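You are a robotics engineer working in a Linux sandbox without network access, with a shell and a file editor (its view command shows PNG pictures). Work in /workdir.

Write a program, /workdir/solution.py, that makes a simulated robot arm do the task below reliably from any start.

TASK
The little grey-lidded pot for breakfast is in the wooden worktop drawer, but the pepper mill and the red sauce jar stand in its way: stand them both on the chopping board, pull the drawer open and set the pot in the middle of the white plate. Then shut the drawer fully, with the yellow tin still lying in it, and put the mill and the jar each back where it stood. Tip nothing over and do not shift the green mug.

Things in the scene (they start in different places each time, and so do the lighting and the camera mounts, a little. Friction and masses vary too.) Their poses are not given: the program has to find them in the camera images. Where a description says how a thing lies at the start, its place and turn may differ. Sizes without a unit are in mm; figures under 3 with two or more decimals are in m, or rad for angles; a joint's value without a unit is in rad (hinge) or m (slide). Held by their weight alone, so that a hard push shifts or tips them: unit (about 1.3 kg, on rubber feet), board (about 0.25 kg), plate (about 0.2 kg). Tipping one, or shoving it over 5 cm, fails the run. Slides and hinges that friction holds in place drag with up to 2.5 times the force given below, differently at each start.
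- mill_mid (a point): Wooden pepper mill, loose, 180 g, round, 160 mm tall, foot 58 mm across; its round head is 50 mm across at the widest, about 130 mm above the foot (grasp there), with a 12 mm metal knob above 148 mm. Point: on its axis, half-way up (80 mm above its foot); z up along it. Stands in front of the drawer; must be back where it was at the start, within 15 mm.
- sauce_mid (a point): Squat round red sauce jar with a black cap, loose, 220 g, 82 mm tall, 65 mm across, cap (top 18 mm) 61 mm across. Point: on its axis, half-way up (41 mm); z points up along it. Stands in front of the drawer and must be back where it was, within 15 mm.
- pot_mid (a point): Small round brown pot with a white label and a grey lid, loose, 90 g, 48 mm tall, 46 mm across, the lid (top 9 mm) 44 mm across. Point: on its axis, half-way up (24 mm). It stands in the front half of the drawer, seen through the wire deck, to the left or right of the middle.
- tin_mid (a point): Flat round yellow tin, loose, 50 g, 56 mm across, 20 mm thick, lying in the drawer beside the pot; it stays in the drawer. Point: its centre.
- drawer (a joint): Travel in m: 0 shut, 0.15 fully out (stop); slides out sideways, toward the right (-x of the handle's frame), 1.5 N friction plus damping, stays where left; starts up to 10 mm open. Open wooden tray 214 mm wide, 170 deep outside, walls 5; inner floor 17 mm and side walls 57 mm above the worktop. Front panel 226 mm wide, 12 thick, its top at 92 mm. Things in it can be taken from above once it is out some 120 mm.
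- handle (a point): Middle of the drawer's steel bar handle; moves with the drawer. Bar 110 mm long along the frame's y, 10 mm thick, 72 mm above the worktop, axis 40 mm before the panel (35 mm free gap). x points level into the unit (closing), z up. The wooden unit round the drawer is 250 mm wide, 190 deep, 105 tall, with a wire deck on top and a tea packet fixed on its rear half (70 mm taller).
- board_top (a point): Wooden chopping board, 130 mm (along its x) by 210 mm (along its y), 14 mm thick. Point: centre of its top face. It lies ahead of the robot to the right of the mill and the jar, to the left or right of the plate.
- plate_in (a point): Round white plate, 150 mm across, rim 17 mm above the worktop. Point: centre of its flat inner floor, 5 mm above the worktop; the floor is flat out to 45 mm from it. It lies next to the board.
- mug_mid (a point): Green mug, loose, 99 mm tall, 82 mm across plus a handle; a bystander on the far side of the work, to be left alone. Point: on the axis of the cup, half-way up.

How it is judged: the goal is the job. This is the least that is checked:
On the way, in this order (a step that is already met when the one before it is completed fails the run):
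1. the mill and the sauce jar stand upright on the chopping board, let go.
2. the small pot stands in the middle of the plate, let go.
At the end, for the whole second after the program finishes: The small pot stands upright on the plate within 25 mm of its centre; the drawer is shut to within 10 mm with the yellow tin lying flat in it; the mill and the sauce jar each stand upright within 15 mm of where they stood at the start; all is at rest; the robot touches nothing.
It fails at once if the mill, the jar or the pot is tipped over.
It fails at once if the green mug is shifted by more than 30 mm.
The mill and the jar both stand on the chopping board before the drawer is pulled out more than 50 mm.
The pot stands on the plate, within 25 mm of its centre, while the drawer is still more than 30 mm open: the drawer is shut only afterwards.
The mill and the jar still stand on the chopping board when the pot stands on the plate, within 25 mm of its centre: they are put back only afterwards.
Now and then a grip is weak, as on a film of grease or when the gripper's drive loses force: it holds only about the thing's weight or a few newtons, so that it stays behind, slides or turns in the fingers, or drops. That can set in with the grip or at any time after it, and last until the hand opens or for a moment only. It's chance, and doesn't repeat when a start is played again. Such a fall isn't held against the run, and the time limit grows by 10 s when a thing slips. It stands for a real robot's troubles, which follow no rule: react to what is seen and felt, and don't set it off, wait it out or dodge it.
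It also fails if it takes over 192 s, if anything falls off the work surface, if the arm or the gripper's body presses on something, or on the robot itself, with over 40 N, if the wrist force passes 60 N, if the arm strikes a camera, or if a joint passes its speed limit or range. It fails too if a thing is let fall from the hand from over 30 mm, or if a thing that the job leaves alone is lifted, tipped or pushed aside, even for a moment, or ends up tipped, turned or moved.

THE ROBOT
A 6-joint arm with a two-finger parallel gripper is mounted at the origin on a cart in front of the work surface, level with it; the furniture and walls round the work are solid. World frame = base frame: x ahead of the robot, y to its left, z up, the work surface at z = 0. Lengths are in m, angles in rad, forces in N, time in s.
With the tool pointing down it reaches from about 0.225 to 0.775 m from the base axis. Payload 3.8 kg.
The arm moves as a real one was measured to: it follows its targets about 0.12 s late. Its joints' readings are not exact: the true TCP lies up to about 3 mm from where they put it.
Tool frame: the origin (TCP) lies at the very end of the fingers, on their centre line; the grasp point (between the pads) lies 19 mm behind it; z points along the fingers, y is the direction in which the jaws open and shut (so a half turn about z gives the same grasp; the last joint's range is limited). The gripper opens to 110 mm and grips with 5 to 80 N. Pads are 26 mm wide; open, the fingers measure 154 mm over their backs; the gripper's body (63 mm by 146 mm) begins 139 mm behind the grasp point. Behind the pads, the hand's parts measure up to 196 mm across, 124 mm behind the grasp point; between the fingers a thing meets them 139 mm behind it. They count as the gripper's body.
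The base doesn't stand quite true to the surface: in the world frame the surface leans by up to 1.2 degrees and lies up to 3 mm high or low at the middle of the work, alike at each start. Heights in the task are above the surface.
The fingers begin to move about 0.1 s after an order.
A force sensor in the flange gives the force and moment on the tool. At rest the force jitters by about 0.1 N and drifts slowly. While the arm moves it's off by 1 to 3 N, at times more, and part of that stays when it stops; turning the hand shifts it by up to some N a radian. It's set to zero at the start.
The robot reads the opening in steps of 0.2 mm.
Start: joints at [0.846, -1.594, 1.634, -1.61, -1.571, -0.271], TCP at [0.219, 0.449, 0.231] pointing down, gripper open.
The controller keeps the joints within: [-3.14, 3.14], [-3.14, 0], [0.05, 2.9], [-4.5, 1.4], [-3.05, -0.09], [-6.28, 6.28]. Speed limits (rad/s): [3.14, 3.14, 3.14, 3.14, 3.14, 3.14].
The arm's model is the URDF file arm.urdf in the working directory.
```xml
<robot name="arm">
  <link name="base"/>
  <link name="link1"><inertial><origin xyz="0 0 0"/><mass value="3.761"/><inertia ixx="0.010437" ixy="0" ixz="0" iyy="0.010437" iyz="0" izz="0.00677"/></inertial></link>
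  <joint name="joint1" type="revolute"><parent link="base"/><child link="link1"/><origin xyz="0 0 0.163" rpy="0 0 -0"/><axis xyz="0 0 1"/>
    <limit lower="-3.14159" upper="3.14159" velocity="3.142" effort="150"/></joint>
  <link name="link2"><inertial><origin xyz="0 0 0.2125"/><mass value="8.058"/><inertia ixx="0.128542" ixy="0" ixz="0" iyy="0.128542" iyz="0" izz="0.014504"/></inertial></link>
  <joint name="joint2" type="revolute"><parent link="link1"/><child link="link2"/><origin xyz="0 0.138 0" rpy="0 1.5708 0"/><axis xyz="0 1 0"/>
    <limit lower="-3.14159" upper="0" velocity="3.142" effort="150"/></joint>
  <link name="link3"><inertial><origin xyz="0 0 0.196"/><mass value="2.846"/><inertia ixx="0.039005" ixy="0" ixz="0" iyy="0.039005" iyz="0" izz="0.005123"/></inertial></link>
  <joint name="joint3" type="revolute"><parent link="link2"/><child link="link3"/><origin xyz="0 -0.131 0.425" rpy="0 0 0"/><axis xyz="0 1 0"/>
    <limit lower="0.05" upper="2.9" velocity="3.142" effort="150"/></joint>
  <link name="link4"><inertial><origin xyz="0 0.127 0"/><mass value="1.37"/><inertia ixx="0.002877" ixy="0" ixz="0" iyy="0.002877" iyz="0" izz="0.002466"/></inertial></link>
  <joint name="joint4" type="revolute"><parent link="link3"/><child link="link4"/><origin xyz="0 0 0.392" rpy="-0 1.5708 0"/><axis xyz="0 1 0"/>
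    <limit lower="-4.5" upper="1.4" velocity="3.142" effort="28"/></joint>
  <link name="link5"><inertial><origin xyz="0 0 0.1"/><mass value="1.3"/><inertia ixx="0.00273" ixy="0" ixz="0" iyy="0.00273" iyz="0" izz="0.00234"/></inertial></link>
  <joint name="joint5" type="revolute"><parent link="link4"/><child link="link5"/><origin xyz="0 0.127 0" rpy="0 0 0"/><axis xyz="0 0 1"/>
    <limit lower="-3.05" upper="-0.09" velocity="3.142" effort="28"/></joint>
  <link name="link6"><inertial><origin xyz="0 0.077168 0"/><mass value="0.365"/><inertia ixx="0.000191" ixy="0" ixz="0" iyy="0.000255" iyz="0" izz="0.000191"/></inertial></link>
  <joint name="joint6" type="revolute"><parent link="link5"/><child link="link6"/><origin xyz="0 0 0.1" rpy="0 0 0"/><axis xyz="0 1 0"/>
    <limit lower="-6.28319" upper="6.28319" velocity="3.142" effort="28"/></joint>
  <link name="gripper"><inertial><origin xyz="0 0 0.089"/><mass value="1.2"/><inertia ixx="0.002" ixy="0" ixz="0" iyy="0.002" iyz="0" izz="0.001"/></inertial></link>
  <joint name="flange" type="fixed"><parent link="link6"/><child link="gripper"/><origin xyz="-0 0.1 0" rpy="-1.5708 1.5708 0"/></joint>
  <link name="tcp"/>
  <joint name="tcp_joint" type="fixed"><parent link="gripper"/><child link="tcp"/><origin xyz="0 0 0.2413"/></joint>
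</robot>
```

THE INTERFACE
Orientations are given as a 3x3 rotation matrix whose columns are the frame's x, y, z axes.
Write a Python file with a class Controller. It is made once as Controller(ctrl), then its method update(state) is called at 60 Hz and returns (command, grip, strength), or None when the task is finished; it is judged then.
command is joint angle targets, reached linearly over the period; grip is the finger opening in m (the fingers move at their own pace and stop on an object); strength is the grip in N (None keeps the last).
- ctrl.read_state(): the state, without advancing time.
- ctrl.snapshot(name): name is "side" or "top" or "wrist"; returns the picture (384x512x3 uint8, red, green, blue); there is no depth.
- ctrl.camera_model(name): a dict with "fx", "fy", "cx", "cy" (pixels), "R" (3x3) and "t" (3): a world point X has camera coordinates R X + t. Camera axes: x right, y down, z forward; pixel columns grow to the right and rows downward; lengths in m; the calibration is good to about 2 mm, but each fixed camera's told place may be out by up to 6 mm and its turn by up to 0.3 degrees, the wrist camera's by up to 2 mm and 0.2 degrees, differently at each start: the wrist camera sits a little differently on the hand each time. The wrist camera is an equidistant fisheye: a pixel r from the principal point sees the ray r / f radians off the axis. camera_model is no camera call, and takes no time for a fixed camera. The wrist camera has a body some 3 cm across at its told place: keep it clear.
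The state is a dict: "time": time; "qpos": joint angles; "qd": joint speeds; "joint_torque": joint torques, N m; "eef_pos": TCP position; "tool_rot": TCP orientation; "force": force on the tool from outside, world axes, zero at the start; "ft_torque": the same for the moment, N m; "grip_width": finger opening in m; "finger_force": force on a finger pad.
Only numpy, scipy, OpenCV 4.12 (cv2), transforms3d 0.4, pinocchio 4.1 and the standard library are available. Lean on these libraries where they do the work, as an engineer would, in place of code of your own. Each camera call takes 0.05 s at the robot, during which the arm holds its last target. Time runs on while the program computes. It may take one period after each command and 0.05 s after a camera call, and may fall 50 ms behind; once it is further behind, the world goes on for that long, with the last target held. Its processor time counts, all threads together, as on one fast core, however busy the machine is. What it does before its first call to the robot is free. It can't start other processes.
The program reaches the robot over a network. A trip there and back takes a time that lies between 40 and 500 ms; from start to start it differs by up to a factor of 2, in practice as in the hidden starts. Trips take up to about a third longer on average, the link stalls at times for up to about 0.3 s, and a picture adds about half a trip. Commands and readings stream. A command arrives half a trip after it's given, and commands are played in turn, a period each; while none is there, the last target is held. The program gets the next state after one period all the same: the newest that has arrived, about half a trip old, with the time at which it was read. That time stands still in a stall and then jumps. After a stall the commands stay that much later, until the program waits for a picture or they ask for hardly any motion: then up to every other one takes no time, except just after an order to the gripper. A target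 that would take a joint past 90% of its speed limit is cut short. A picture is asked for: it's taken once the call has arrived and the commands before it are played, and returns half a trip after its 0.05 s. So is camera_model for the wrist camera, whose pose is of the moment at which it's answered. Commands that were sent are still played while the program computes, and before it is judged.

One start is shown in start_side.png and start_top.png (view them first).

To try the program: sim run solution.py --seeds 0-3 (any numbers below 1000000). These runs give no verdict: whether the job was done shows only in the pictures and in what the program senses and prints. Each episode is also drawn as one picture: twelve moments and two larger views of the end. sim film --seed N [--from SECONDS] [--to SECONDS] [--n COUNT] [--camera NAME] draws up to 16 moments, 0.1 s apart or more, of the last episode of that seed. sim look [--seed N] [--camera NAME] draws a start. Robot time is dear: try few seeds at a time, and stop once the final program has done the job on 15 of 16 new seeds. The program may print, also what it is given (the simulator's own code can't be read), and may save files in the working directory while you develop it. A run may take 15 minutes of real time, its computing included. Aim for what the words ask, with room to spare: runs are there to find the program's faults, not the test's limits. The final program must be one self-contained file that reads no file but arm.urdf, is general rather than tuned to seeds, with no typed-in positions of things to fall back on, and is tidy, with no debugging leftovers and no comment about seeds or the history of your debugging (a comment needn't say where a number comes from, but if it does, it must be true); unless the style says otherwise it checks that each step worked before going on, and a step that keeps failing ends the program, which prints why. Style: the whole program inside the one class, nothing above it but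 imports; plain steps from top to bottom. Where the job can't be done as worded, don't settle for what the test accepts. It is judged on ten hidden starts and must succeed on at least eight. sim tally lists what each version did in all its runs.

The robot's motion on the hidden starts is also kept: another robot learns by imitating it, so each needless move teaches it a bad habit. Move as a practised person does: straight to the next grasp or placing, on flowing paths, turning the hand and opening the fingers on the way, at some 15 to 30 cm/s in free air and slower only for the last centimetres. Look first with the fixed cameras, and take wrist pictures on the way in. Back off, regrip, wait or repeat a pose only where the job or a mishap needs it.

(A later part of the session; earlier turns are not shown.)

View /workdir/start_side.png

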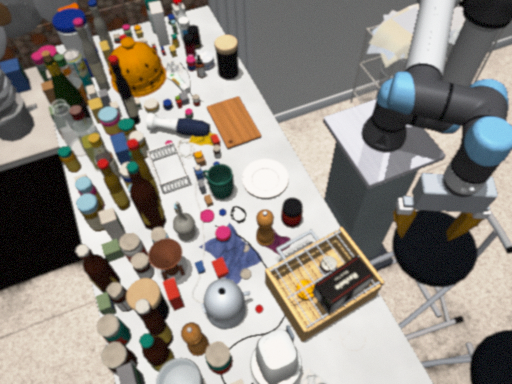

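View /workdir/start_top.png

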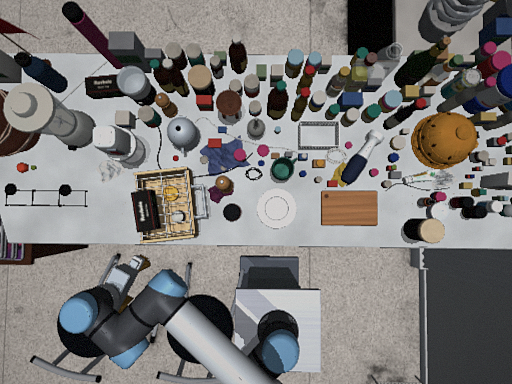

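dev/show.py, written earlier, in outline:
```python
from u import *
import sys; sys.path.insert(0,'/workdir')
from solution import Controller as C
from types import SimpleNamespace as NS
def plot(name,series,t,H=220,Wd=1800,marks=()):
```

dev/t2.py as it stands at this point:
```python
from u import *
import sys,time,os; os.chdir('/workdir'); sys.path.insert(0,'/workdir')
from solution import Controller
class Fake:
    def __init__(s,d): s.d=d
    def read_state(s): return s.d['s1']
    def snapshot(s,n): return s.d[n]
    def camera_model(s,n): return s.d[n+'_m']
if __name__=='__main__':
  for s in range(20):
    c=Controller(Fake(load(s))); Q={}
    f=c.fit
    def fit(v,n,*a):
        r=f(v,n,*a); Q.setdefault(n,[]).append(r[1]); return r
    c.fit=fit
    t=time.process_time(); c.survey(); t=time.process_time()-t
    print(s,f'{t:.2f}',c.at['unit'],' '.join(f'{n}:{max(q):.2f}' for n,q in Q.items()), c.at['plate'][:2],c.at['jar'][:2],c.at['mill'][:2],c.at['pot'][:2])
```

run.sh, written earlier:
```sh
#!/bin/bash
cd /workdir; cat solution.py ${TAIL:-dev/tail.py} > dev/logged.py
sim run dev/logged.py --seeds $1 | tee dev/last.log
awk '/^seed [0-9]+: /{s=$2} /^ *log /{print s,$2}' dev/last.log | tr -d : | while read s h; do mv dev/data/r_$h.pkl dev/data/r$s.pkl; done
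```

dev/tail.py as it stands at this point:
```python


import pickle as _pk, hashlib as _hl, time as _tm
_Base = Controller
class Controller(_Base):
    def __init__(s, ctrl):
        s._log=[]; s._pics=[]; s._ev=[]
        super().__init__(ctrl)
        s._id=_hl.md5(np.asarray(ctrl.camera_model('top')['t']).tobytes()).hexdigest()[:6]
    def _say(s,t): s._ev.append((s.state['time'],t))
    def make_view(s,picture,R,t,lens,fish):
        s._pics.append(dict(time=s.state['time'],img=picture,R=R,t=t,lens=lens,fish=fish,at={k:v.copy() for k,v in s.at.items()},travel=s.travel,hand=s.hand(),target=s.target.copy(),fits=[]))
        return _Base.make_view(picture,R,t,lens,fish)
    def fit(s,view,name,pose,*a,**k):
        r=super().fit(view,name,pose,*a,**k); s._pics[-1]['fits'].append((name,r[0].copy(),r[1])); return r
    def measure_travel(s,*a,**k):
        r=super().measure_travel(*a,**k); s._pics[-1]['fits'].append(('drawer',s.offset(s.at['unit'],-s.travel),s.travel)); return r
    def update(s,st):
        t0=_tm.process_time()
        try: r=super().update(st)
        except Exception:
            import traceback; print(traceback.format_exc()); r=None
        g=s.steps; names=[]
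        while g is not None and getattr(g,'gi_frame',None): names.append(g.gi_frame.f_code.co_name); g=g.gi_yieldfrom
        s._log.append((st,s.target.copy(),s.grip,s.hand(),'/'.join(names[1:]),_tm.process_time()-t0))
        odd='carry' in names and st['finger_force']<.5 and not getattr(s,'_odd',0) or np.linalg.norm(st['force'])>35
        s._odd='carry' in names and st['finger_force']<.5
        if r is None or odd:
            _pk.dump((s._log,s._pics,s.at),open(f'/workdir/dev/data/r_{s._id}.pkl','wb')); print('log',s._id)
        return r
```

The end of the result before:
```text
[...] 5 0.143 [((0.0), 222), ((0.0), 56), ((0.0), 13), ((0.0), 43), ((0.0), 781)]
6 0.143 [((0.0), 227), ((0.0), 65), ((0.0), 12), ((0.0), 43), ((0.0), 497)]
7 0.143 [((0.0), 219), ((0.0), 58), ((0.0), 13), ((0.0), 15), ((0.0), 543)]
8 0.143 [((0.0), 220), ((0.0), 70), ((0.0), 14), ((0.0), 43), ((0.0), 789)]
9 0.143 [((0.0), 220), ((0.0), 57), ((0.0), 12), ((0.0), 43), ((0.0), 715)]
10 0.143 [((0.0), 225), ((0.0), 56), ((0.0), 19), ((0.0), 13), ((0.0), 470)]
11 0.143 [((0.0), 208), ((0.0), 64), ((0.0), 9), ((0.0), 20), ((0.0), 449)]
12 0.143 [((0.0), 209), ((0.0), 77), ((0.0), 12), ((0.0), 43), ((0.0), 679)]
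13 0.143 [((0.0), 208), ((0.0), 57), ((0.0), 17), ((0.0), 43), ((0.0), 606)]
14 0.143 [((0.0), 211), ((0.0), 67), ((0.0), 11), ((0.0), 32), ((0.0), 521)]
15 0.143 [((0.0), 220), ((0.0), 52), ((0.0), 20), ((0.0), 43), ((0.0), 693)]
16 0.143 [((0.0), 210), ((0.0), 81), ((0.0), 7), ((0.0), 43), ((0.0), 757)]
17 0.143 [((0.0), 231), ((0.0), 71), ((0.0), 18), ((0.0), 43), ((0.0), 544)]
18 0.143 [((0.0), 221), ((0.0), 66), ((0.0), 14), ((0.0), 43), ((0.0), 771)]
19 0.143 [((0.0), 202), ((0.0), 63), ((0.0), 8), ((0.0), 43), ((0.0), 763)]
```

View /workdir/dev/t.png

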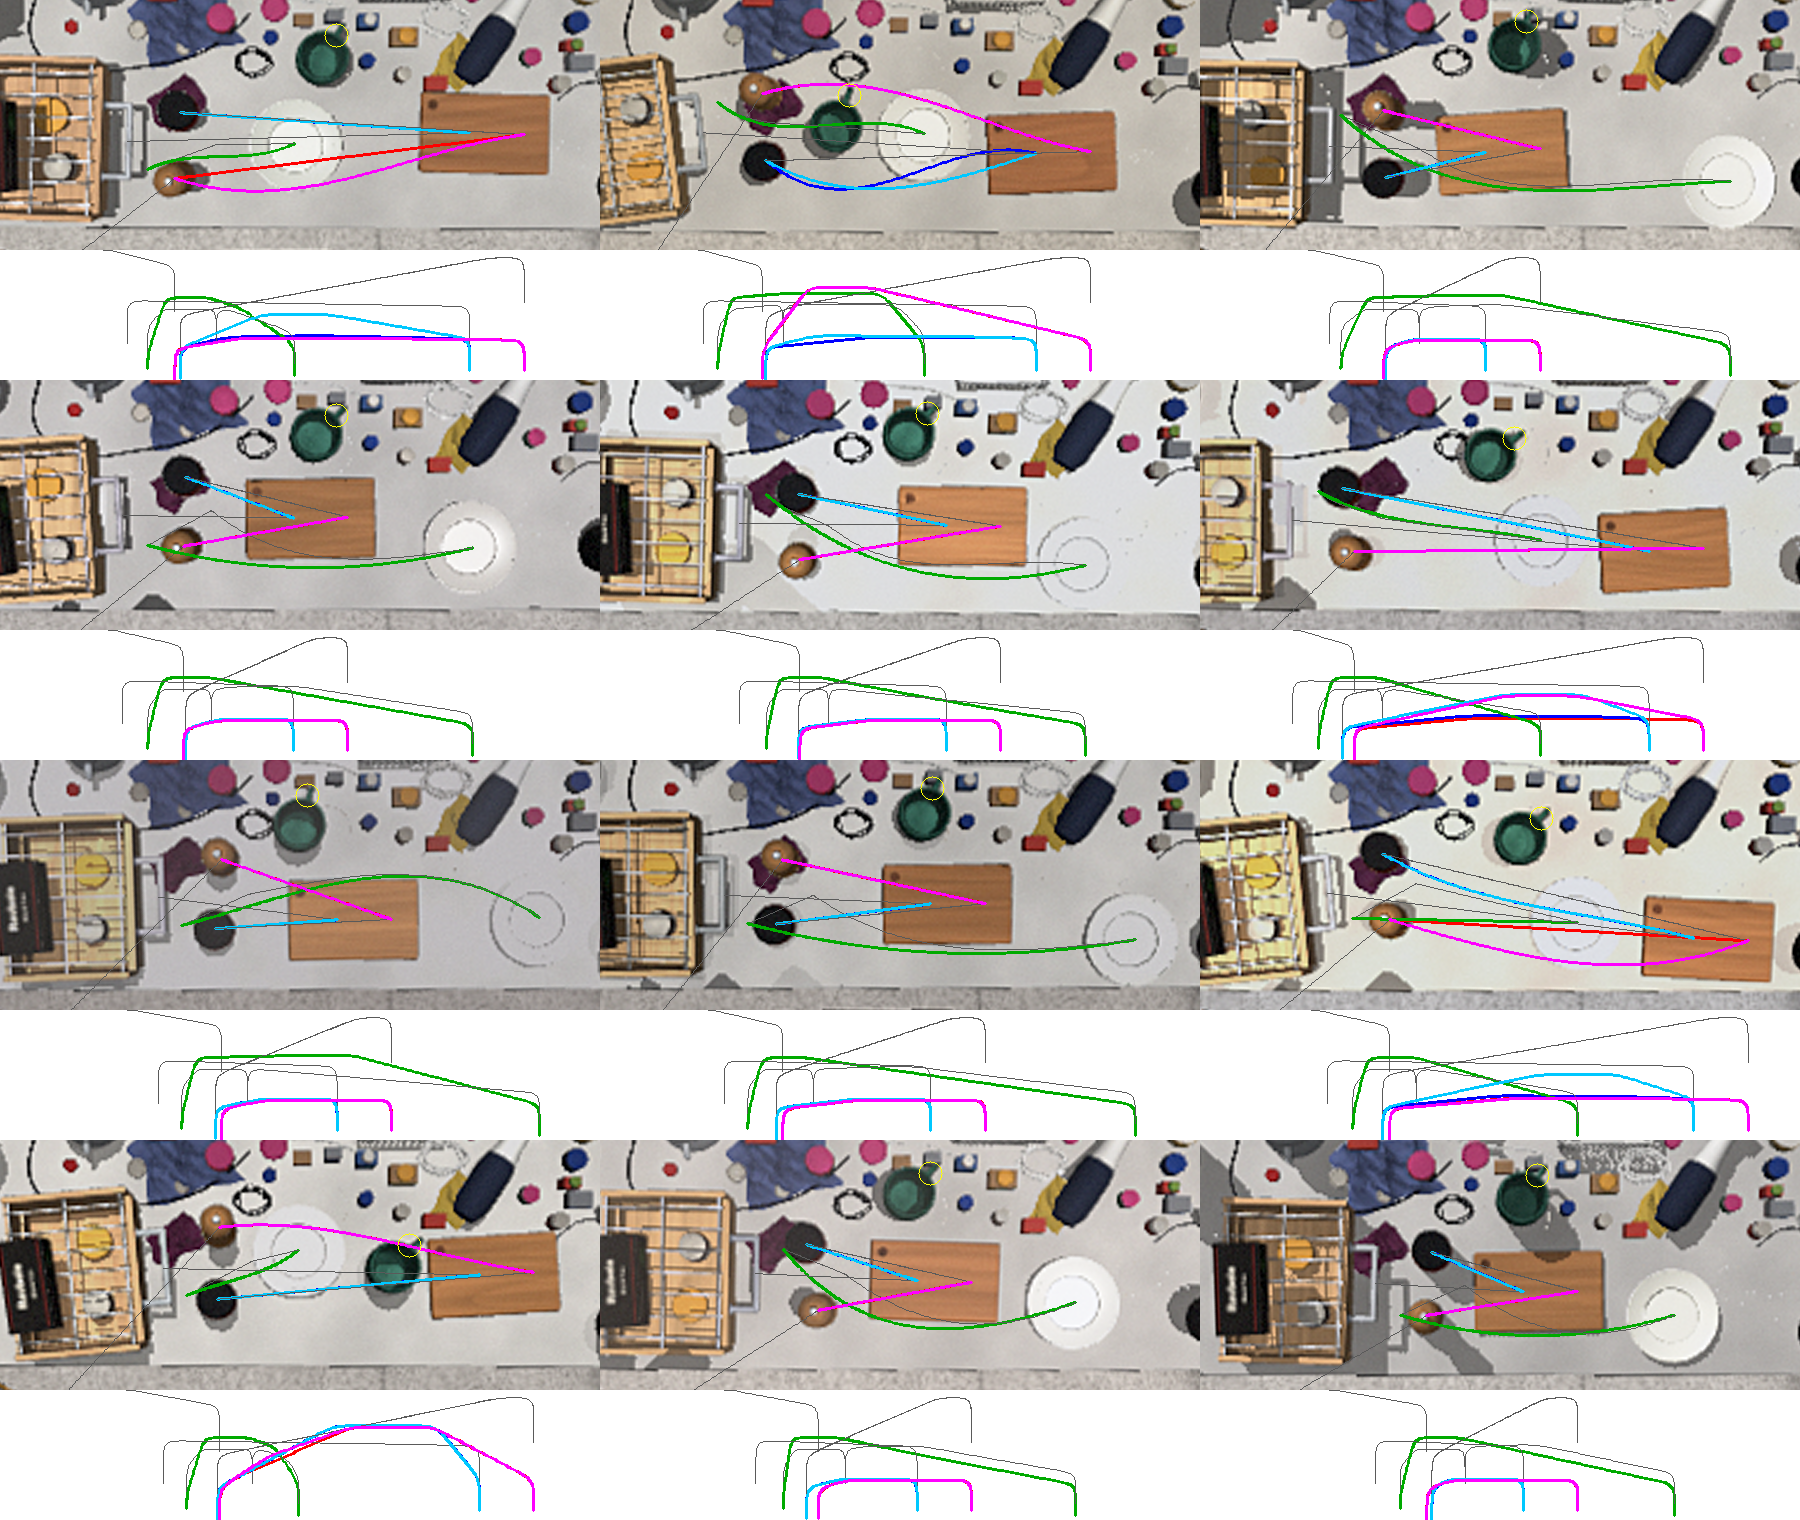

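```bash
cd /workdir; echo "{1:(2,5),3:(4,5),5:(3,5),7:(2,32)}" > dev/plan.txt; TAIL=dev/tail_fault.py dev/run.sh 1; cd dev; python3 show.py 1
```

View /workdir/dev/p.png

View /workdir/dev/w.png

```text
seed 1: ran (71.53 s, 0.85 s of it while the program computed)
  peaks (forces smoothed over 0.04 s; joint_speed as a share of its limit): {'wrist_N': 15.89, 'joint_speed': 0.58}
  printed:
    inject mill 4.3 [0.535 0.234 0.108 1.687]
    log 0857c3
    The mill may have slid in the fingers; feeling for the ground with it.
    inject jar 17.5 [0.427 0.234 0.041 1.687]
    log 0857c3
    The jar may have slid in the fingers; feeling for the ground with it.
    inject pot 35.3 [0.524 0.308 0.037 1.695]
    log 0857c3
    The pot may have slid in the fingers; feeling for the ground with it.
    inject jar 53.6 [ 0.439 -0.204  0.054  1.687]
    log 0857c3
    The jar may have slid in the fingers; feeling for the ground with it.
    Done.
    log 0857c3
seed 1 drawn, picture: /workdir/pics/film_39_1.png
1 run
0.2 lag 0.0 | unit 462.8 374.8 0 96.6 q1.271 | board 435.5 -225.0 0 1.8 q1.833 | mug 475.5 121.5 0 0.0 q1.663 | plate 465.5 -20.0 0 0.0 q1.571 | pot 501.7 434.7 17 96.6 q1.344 | mill 529.9 240.1 0 96.6 q1.381 | jar 422.8 234.7 0 96.6 q1.740
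2.8 lag 0.1 | mill 534.6 233.9 0 96.6 q1.690
7.6 lag 0.0 | mill 533.3 234.2 0 96.6 q1.622
12.9 lag 0.0 | mill 441.0 -289.9 14 96.6 q1.632
16.1 lag 0.3 | jar 427.1 234.4 0 96.6 q1.650
21.0 lag 0.1 | jar 426.8 234.4 0 96.6 q1.522
25.6 lag 0.0 | jar 438.6 -204.1 14 96.6 q1.475
29.1 lag 0.3 | deck 467.6 373.1 0 97.1 q1.441 | drawer 467.9 370.6 0 97.1 q0.003
34.0 lag 0.1 | pot 524.0 308.0 17 97.1 q1.711
39.8 lag 0.0 | pot 523.7 308.5 17 97.1 q1.702
44.8 lag 0.0 | pot 470.2 -25.7 5 7.1 q1.724
49.4 lag 0.1 | deck 467.1 372.5 0 96.9 q1.423 | drawer 467.1 372.5 0 96.9 q0.000
55.4 lag 0.0 | jar 439.4 -206.5 14 96.6 q1.540
60.2 lag 0.0 | jar 426.6 232.4 0 96.6 q1.514
68.8 lag 0.0 | mill 533.3 234.5 0 96.6 q1.619
cpu [(np.float64(0.0), np.float64(0.612)), (np.float64(2.6), np.float64(0.114)), (np.float64(4.3), np.float64(0.029)), (np.float64(7.4), np.float64(0.121)), (np.float64(8.5), np.float64(0.024)), (np.float64(12.8), np.float64(0.112)), (np.float64(15.9), np.float64(0.072)), (np.float64(20.8), np.float64(0.063)), (np.float64(25.4), np.float64(0.077)), (np.float64(28.9), np.float64(0.053)), (np.float64(33.8), np.float64(0.064)), (np.float64(35.3), np.float64(0.027)), (np.float64(39.4), np.float64(0.043)), (np.float64(40.5), np.float64(0.028)), (np.float64(44.6), np.float64(0.053)), (np.float64(49.2), np.float64(0.087)), (np.float64(53.6), np.float64(0.03)), (np.float64(55.2), np.float64(0.054)), (np.float64(56.5), np.float64(0.024)), (np.float64(60.1), np.float64(0.099)), (np.float64(64.2), np.float64(0.019)), (np.float64(68.6), np.float64(0.108))]
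```

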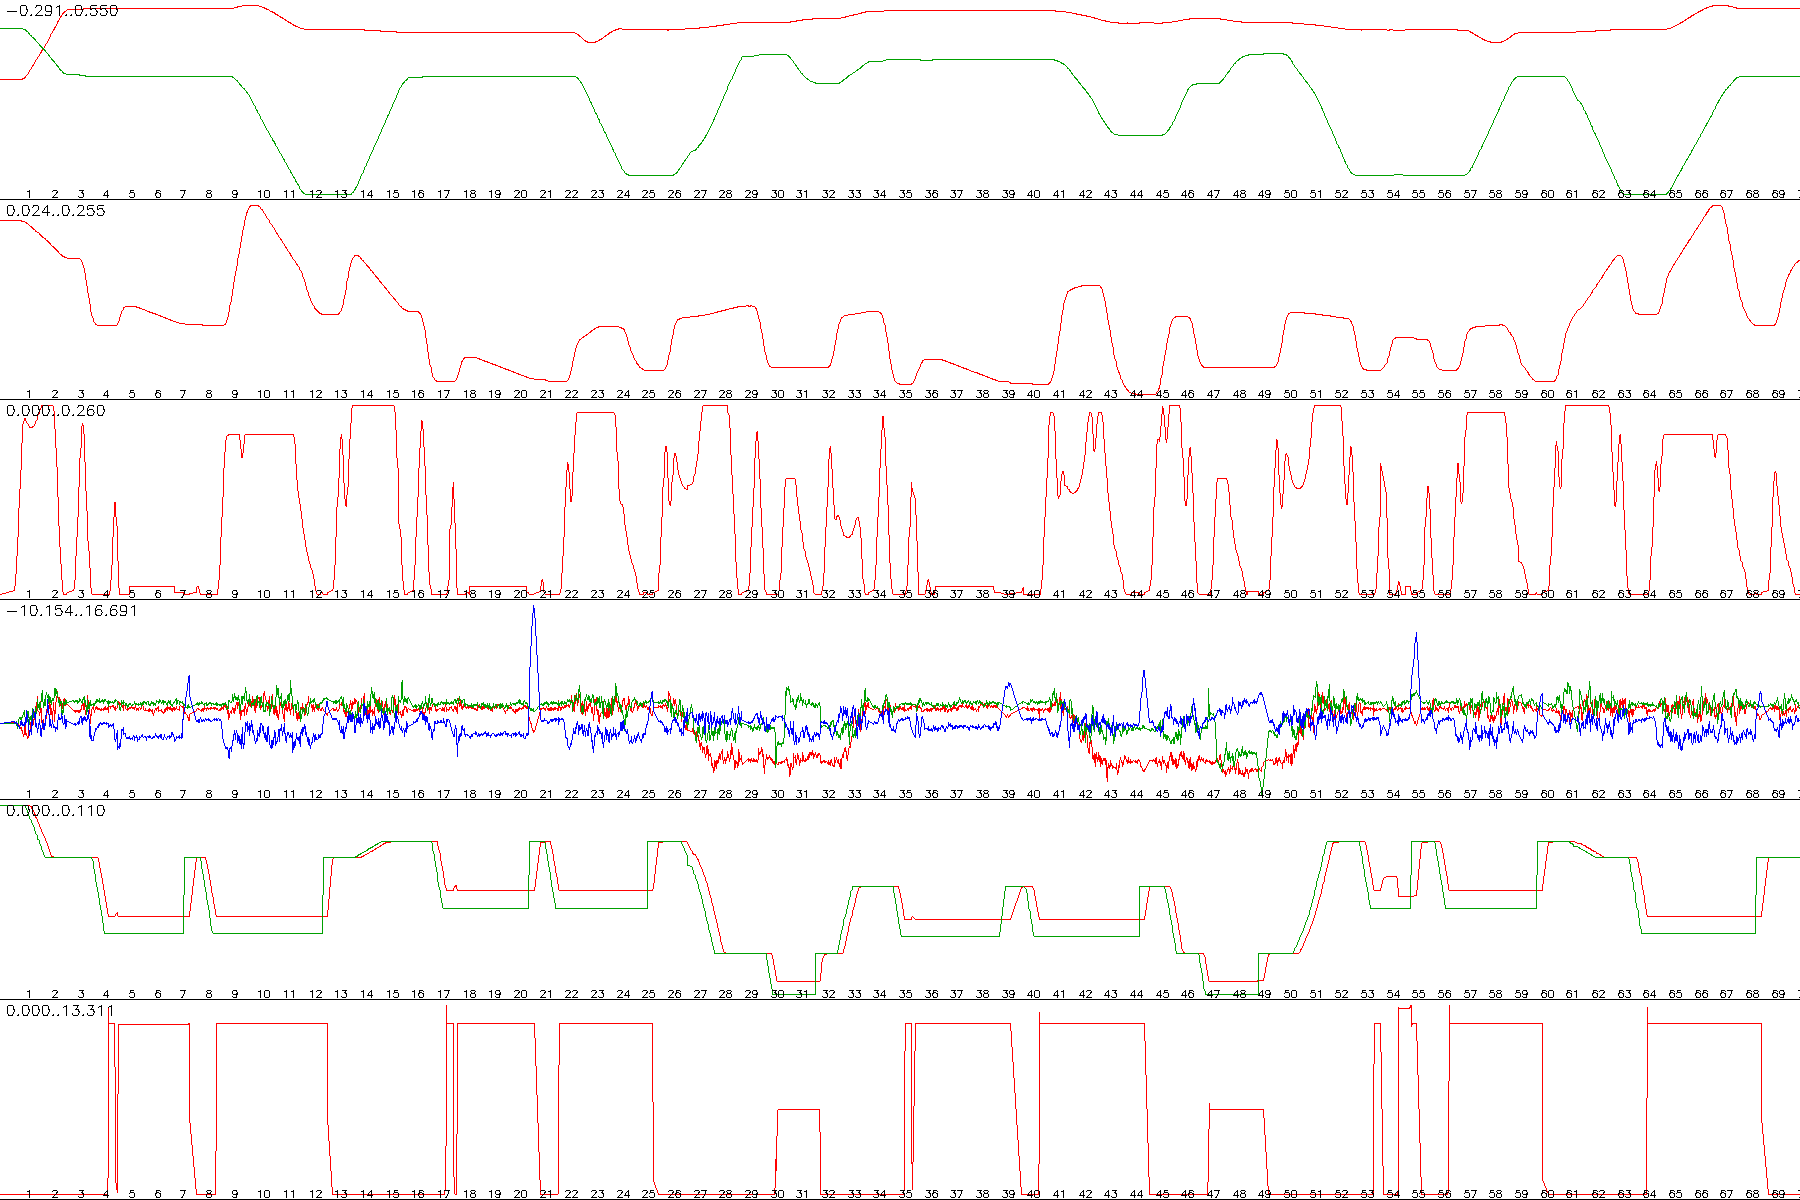

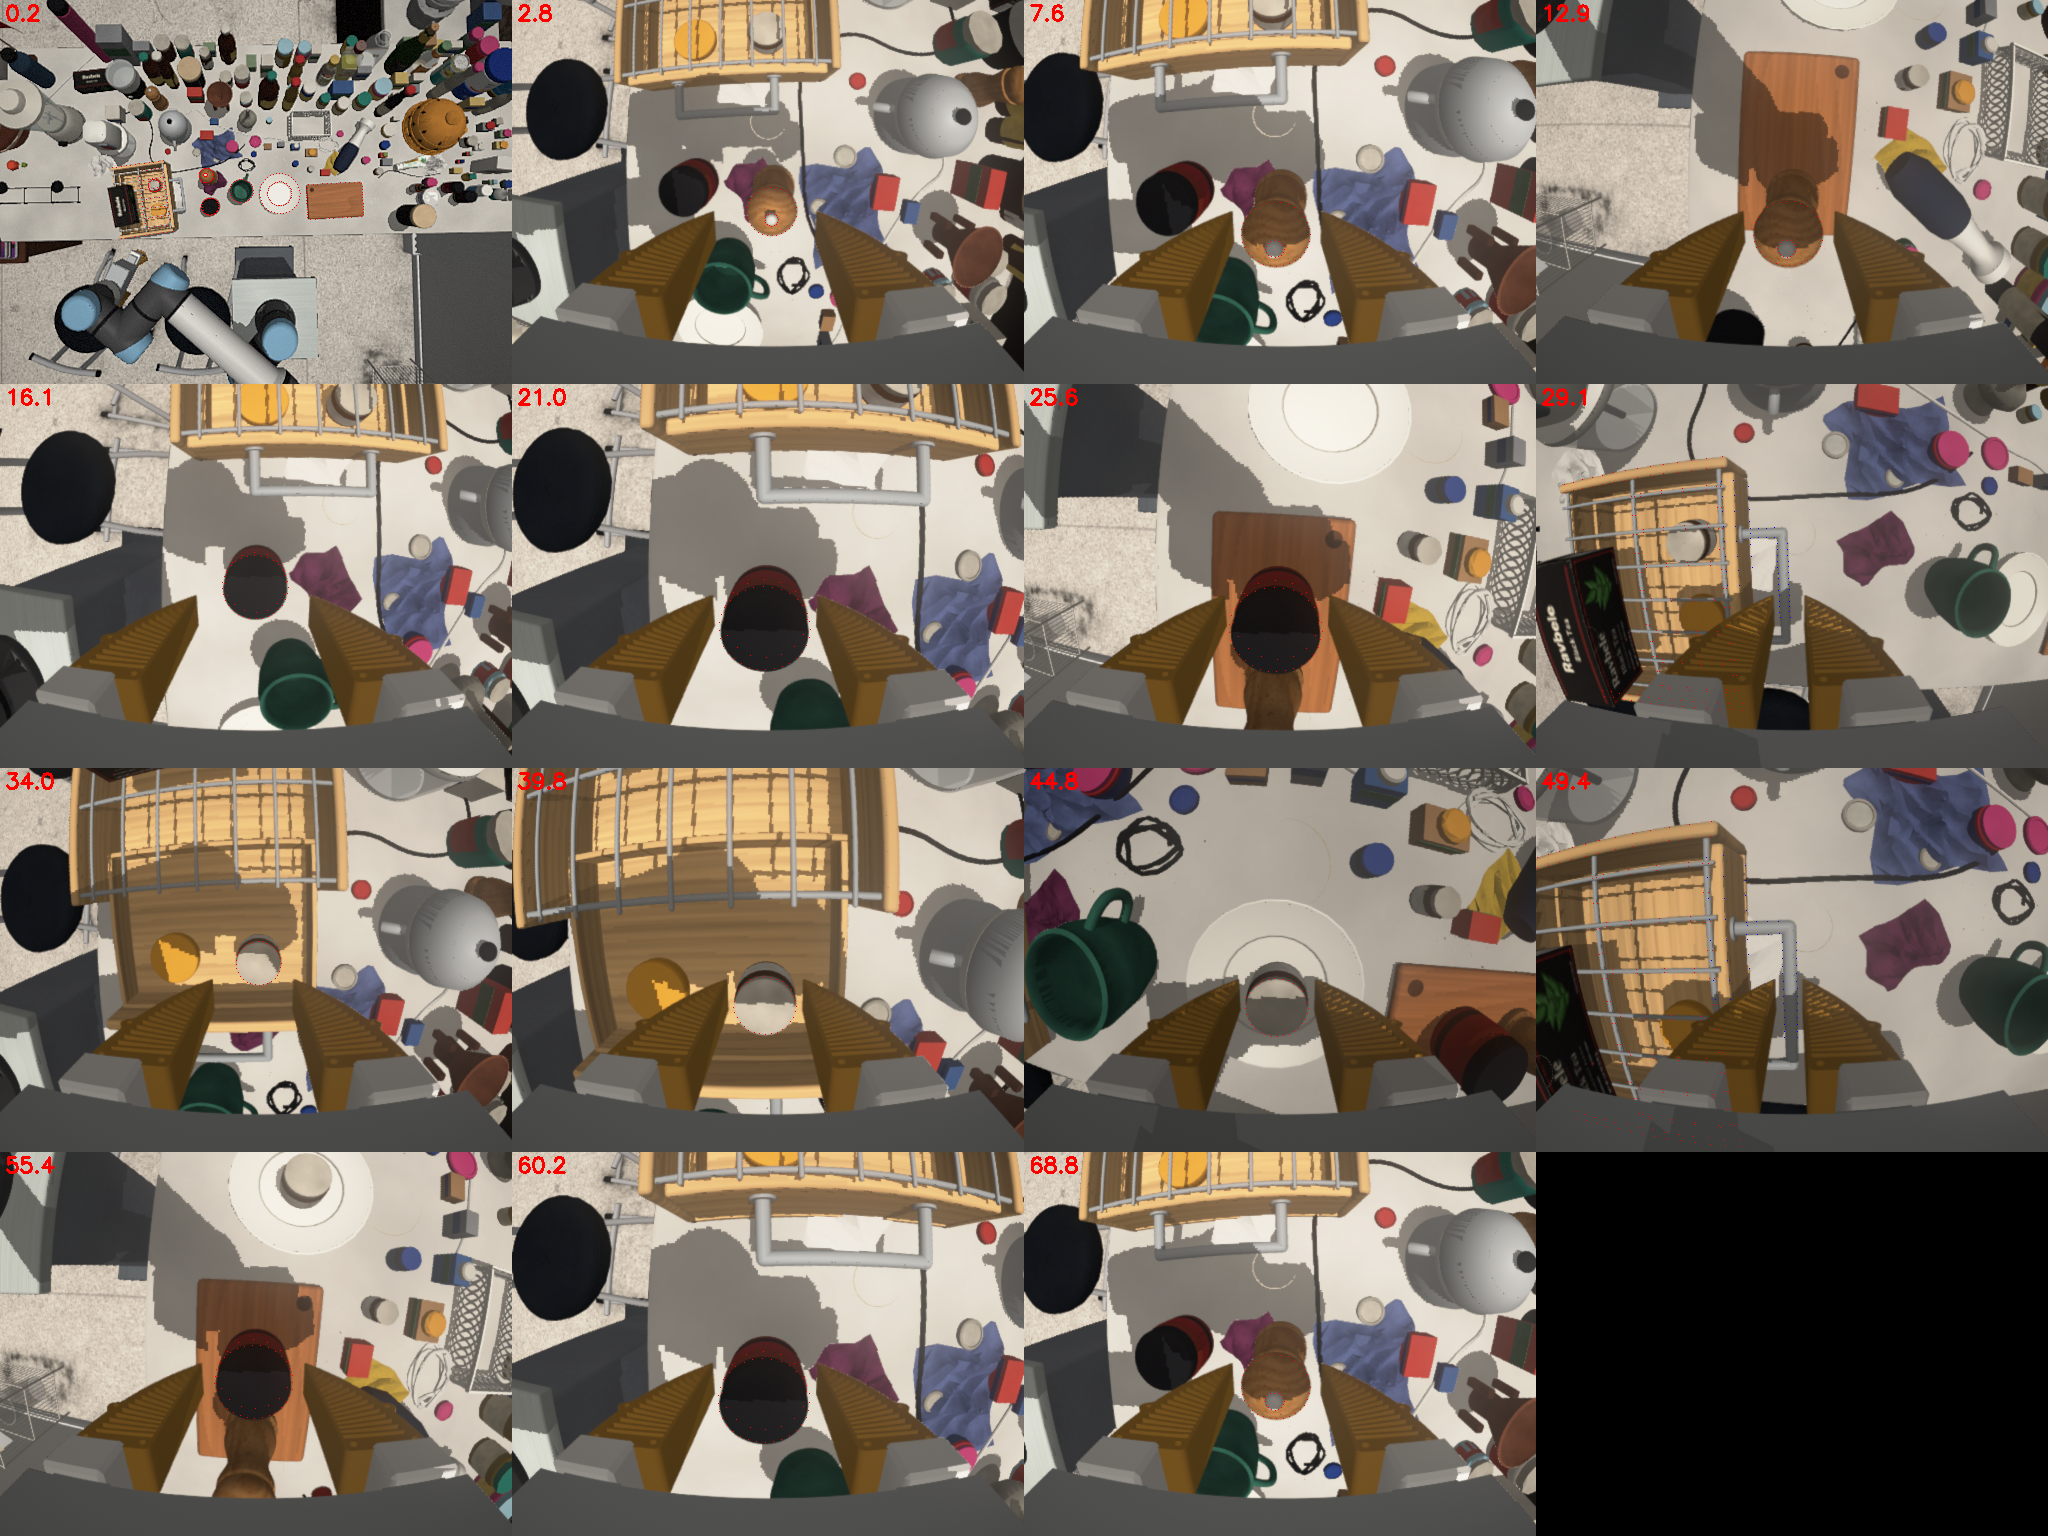

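```bash
cd /workdir; python3 - <<'E'
s=open('dev/tail.py').read()
s=s.replace("        if r is None or odd:\n","        if r is None:\n            s.look('top'); s.look('wrist')\n        if r is None or odd:\n")
open('dev/tail.py','w').write(s)
E
cat > dev/chk.py <<'E'
from show import *
import os; os.chdir('/workdir')
from t2 import Fake
c=C(Fake(load(0))); np.set_printoptions(precision=1,linewidth=220)
def mk(p): return C.make_view(p['img'],p['R'],p['t'],p['lens'],p['fish'])
def bf(p,n): return max([f for f in p['fits'] if f[0]==n],key=lambda f:f[2])
for s in sys.argv[1:]:
    r=get(s); P=r.pics; a,b=mk(P[0]),mk(P[-2]); o=f'{s} t={r.t[-1]:.0f} pics={len(P)-2} moved:'
    for n in('mug','board','plate'):
        p0=c.fit(a,n,bf(P[0],n)[1],.004)[0]; p1,q=c.fit(b,n,p0,.012); o+=f' {n} {1e3*c.distance(p0,p1):.1f}({q:.1f})'
    D=[bf(p,'deck')[1] for p in P if any(f[0]=='deck' for f in p['fits'])]; o+=f' unit {(D[-1]-D[0])[:2]*1e3} {np.degrees(D[-1][3]-D[0][3]):.1f}deg'
    o+=f" travel {[round(float(f[2])*1e3,1) for p in P for f in p['fits'] if f[0]=='drawer']}"
    for n in('mill','jar'):
        F=[bf(p,n)[1] for p in P[1:] if any(f[0]==n for f in p['fits'])]; o+=f' {n} {1e3*c.distance(F[0],F[-1]):.1f}'
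    p=[p for p in P if any(f[0]=='pot' for f in p['fits'])][-1]; pot=bf(p,'pot')[1]; pl=c.fit(mk(p),'plate',p['at']['plate'],.016)[0]; o+=f' pot-plate {1e3*c.distance(pot,pl):.1f}'
    o+=' minq '+str({n:round(float(min(bf(p,n)[2] for p in P[1:] if any(f[0]==n for f in p['fits']))),2) for n in('mill','jar','pot','deck')})
    free=np.array([('carry' not in n and 'close_on' not in n and 'open_' not in n.split('/')[-1] and 'let_go' not in n and 'pause' not in n and 'drawer/follow' not in n and 'drawer/step' not in n) for n in r.N])
    o+=f' stray finger force {r.FF[free].max():.1f}'
    print(o)
E
dev/run.sh 12-17; cd dev; OPENBLAS_NUM_THREADS=1 python3 chk.py 12 13 14 15 16 17
```

```text
seed 12: ran (52.5 s, 0.67 s of it while the program computed)
  peaks (forces smoothed over 0.04 s; joint_speed as a share of its limit): {'wrist_N': 8.47, 'joint_speed': 0.59}
  printed:
    Done.
    log 40b275
seed 13: ran (52.8 s, 0.75 s of it while the program computed)
  peaks (forces smoothed over 0.04 s; joint_speed as a share of its limit): {'wrist_N': 8.73, 'joint_speed': 0.59}
  printed:
    Done.
    log 030b98
seed 14: ran (50.44 s, 0.59 s of it while the program computed)
  peaks (forces smoothed over 0.04 s; joint_speed as a share of its limit): {'wrist_N': 10.05, 'joint_speed': 0.59}
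  printed:
    Done.
    log 556fac
seed 15: ran (55.1 s, 0.73 s of it while the program computed)
  peaks (forces smoothed over 0.04 s; joint_speed as a share of its limit): {'wrist_N': 14.9, 'joint_speed': 0.59}
  printed:
    The pot may have slid in the fingers; feeling for the ground with it.
    Done.
    log ed6db0
seed 16: ran (55.83 s, 0.4 s of it while the program computed)
  peaks (forces smoothed over 0.04 s; joint_speed as a share of its limit): {'wrist_N': 11.04, 'joint_speed': 0.58}
  printed:
    Done.
    log 350bb5
seed 17: ran (59.73 s, 0.37 s of it while the program computed)
  peaks (forces smoothed over 0.04 s; joint_speed as a share of its limit): {'wrist_N': 9.92, 'joint_speed': 0.59}
  printed:
    The pot may have slid in the fingers; feeling for the ground with it.
    The pot may have slid in the fingers; feeling for the ground with it.
    Done.
    log 40605e
seed 12 drawn, picture: /workdir/pics/film_45_12.png
seed 13 drawn, picture: /workdir/pics/film_45_13.png
seed 14 drawn, picture: /workdir/pics/film_45_14.png
seed 15 drawn, picture: /workdir/pics/film_45_15.png
seed 16 drawn, picture: /workdir/pics/film_45_16.png
seed 17 drawn, picture: /workdir/pics/film_45_17.png
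6 run
12 t=51 pics=11 moved: mug 0.5(1.6) board 0.0(1.8) plate 29.3(1.0) unit [0.  0.2] -0.1deg travel [3.0, 0.5] mill 0.6 jar 0.4 pot-plate 0.2 minq {'mill': 1.62, 'jar': 1.46, 'pot': 1.69, 'deck': 1.4} stray finger force 12.0
13 t=51 pics=11 moved: mug 0.5(1.6) board 0.0(1.8) plate 0.5(1.5) unit [ 0.  -0.7] 0.2deg travel [0.5, 0.0] mill 1.0 jar 2.5 pot-plate 2.3 minq {'mill': 1.67, 'jar': 1.47, 'pot': 1.69, 'deck': 1.42} stray finger force 12.0
14 t=49 pics=11 moved: mug 5.5(1.4) board 4.6(1.2) plate 0.7(1.5) unit [-0.7 -0.1] -0.2deg travel [5.5, 0.5] mill 3.3 jar 1.6 pot-plate 2.6 minq {'mill': 1.59, 'jar': 1.46, 'pot': 1.64, 'deck': 1.41} stray finger force 6.0
15 t=53 pics=11 moved: mug 0.5(1.5) board 0.0(1.8) plate 1.8(1.4) unit [-0.5  1.3] -0.6deg travel [5.0, 0.5] mill 1.2 jar 2.7 pot-plate 2.3 minq {'mill': 1.66, 'jar': 1.44, 'pot': 1.69, 'deck': 1.39} stray finger force 12.0
16 t=54 pics=11 moved: mug 2.2(1.6) board 0.0(1.8) plate 2.7(1.1) unit [0. 0.] -0.1deg travel [6.0, 0.5] mill 0.7 jar 1.3 pot-plate 2.9 minq {'mill': 1.61, 'jar': 1.42, 'pot': 1.7, 'deck': 1.44} stray finger force 12.0
17 t=58 pics=13 moved: mug 0.5(1.4) board 1.1(1.2) plate 0.5(1.6) unit [-0.5 -0.3] -0.1deg travel [1.5, 0.5] mill 1.3 jar 2.0 pot-plate 2.5 minq {'mill': 1.66, 'jar': 1.5, 'pot': 1.61, 'deck': 1.38} stray finger force 12.0
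```

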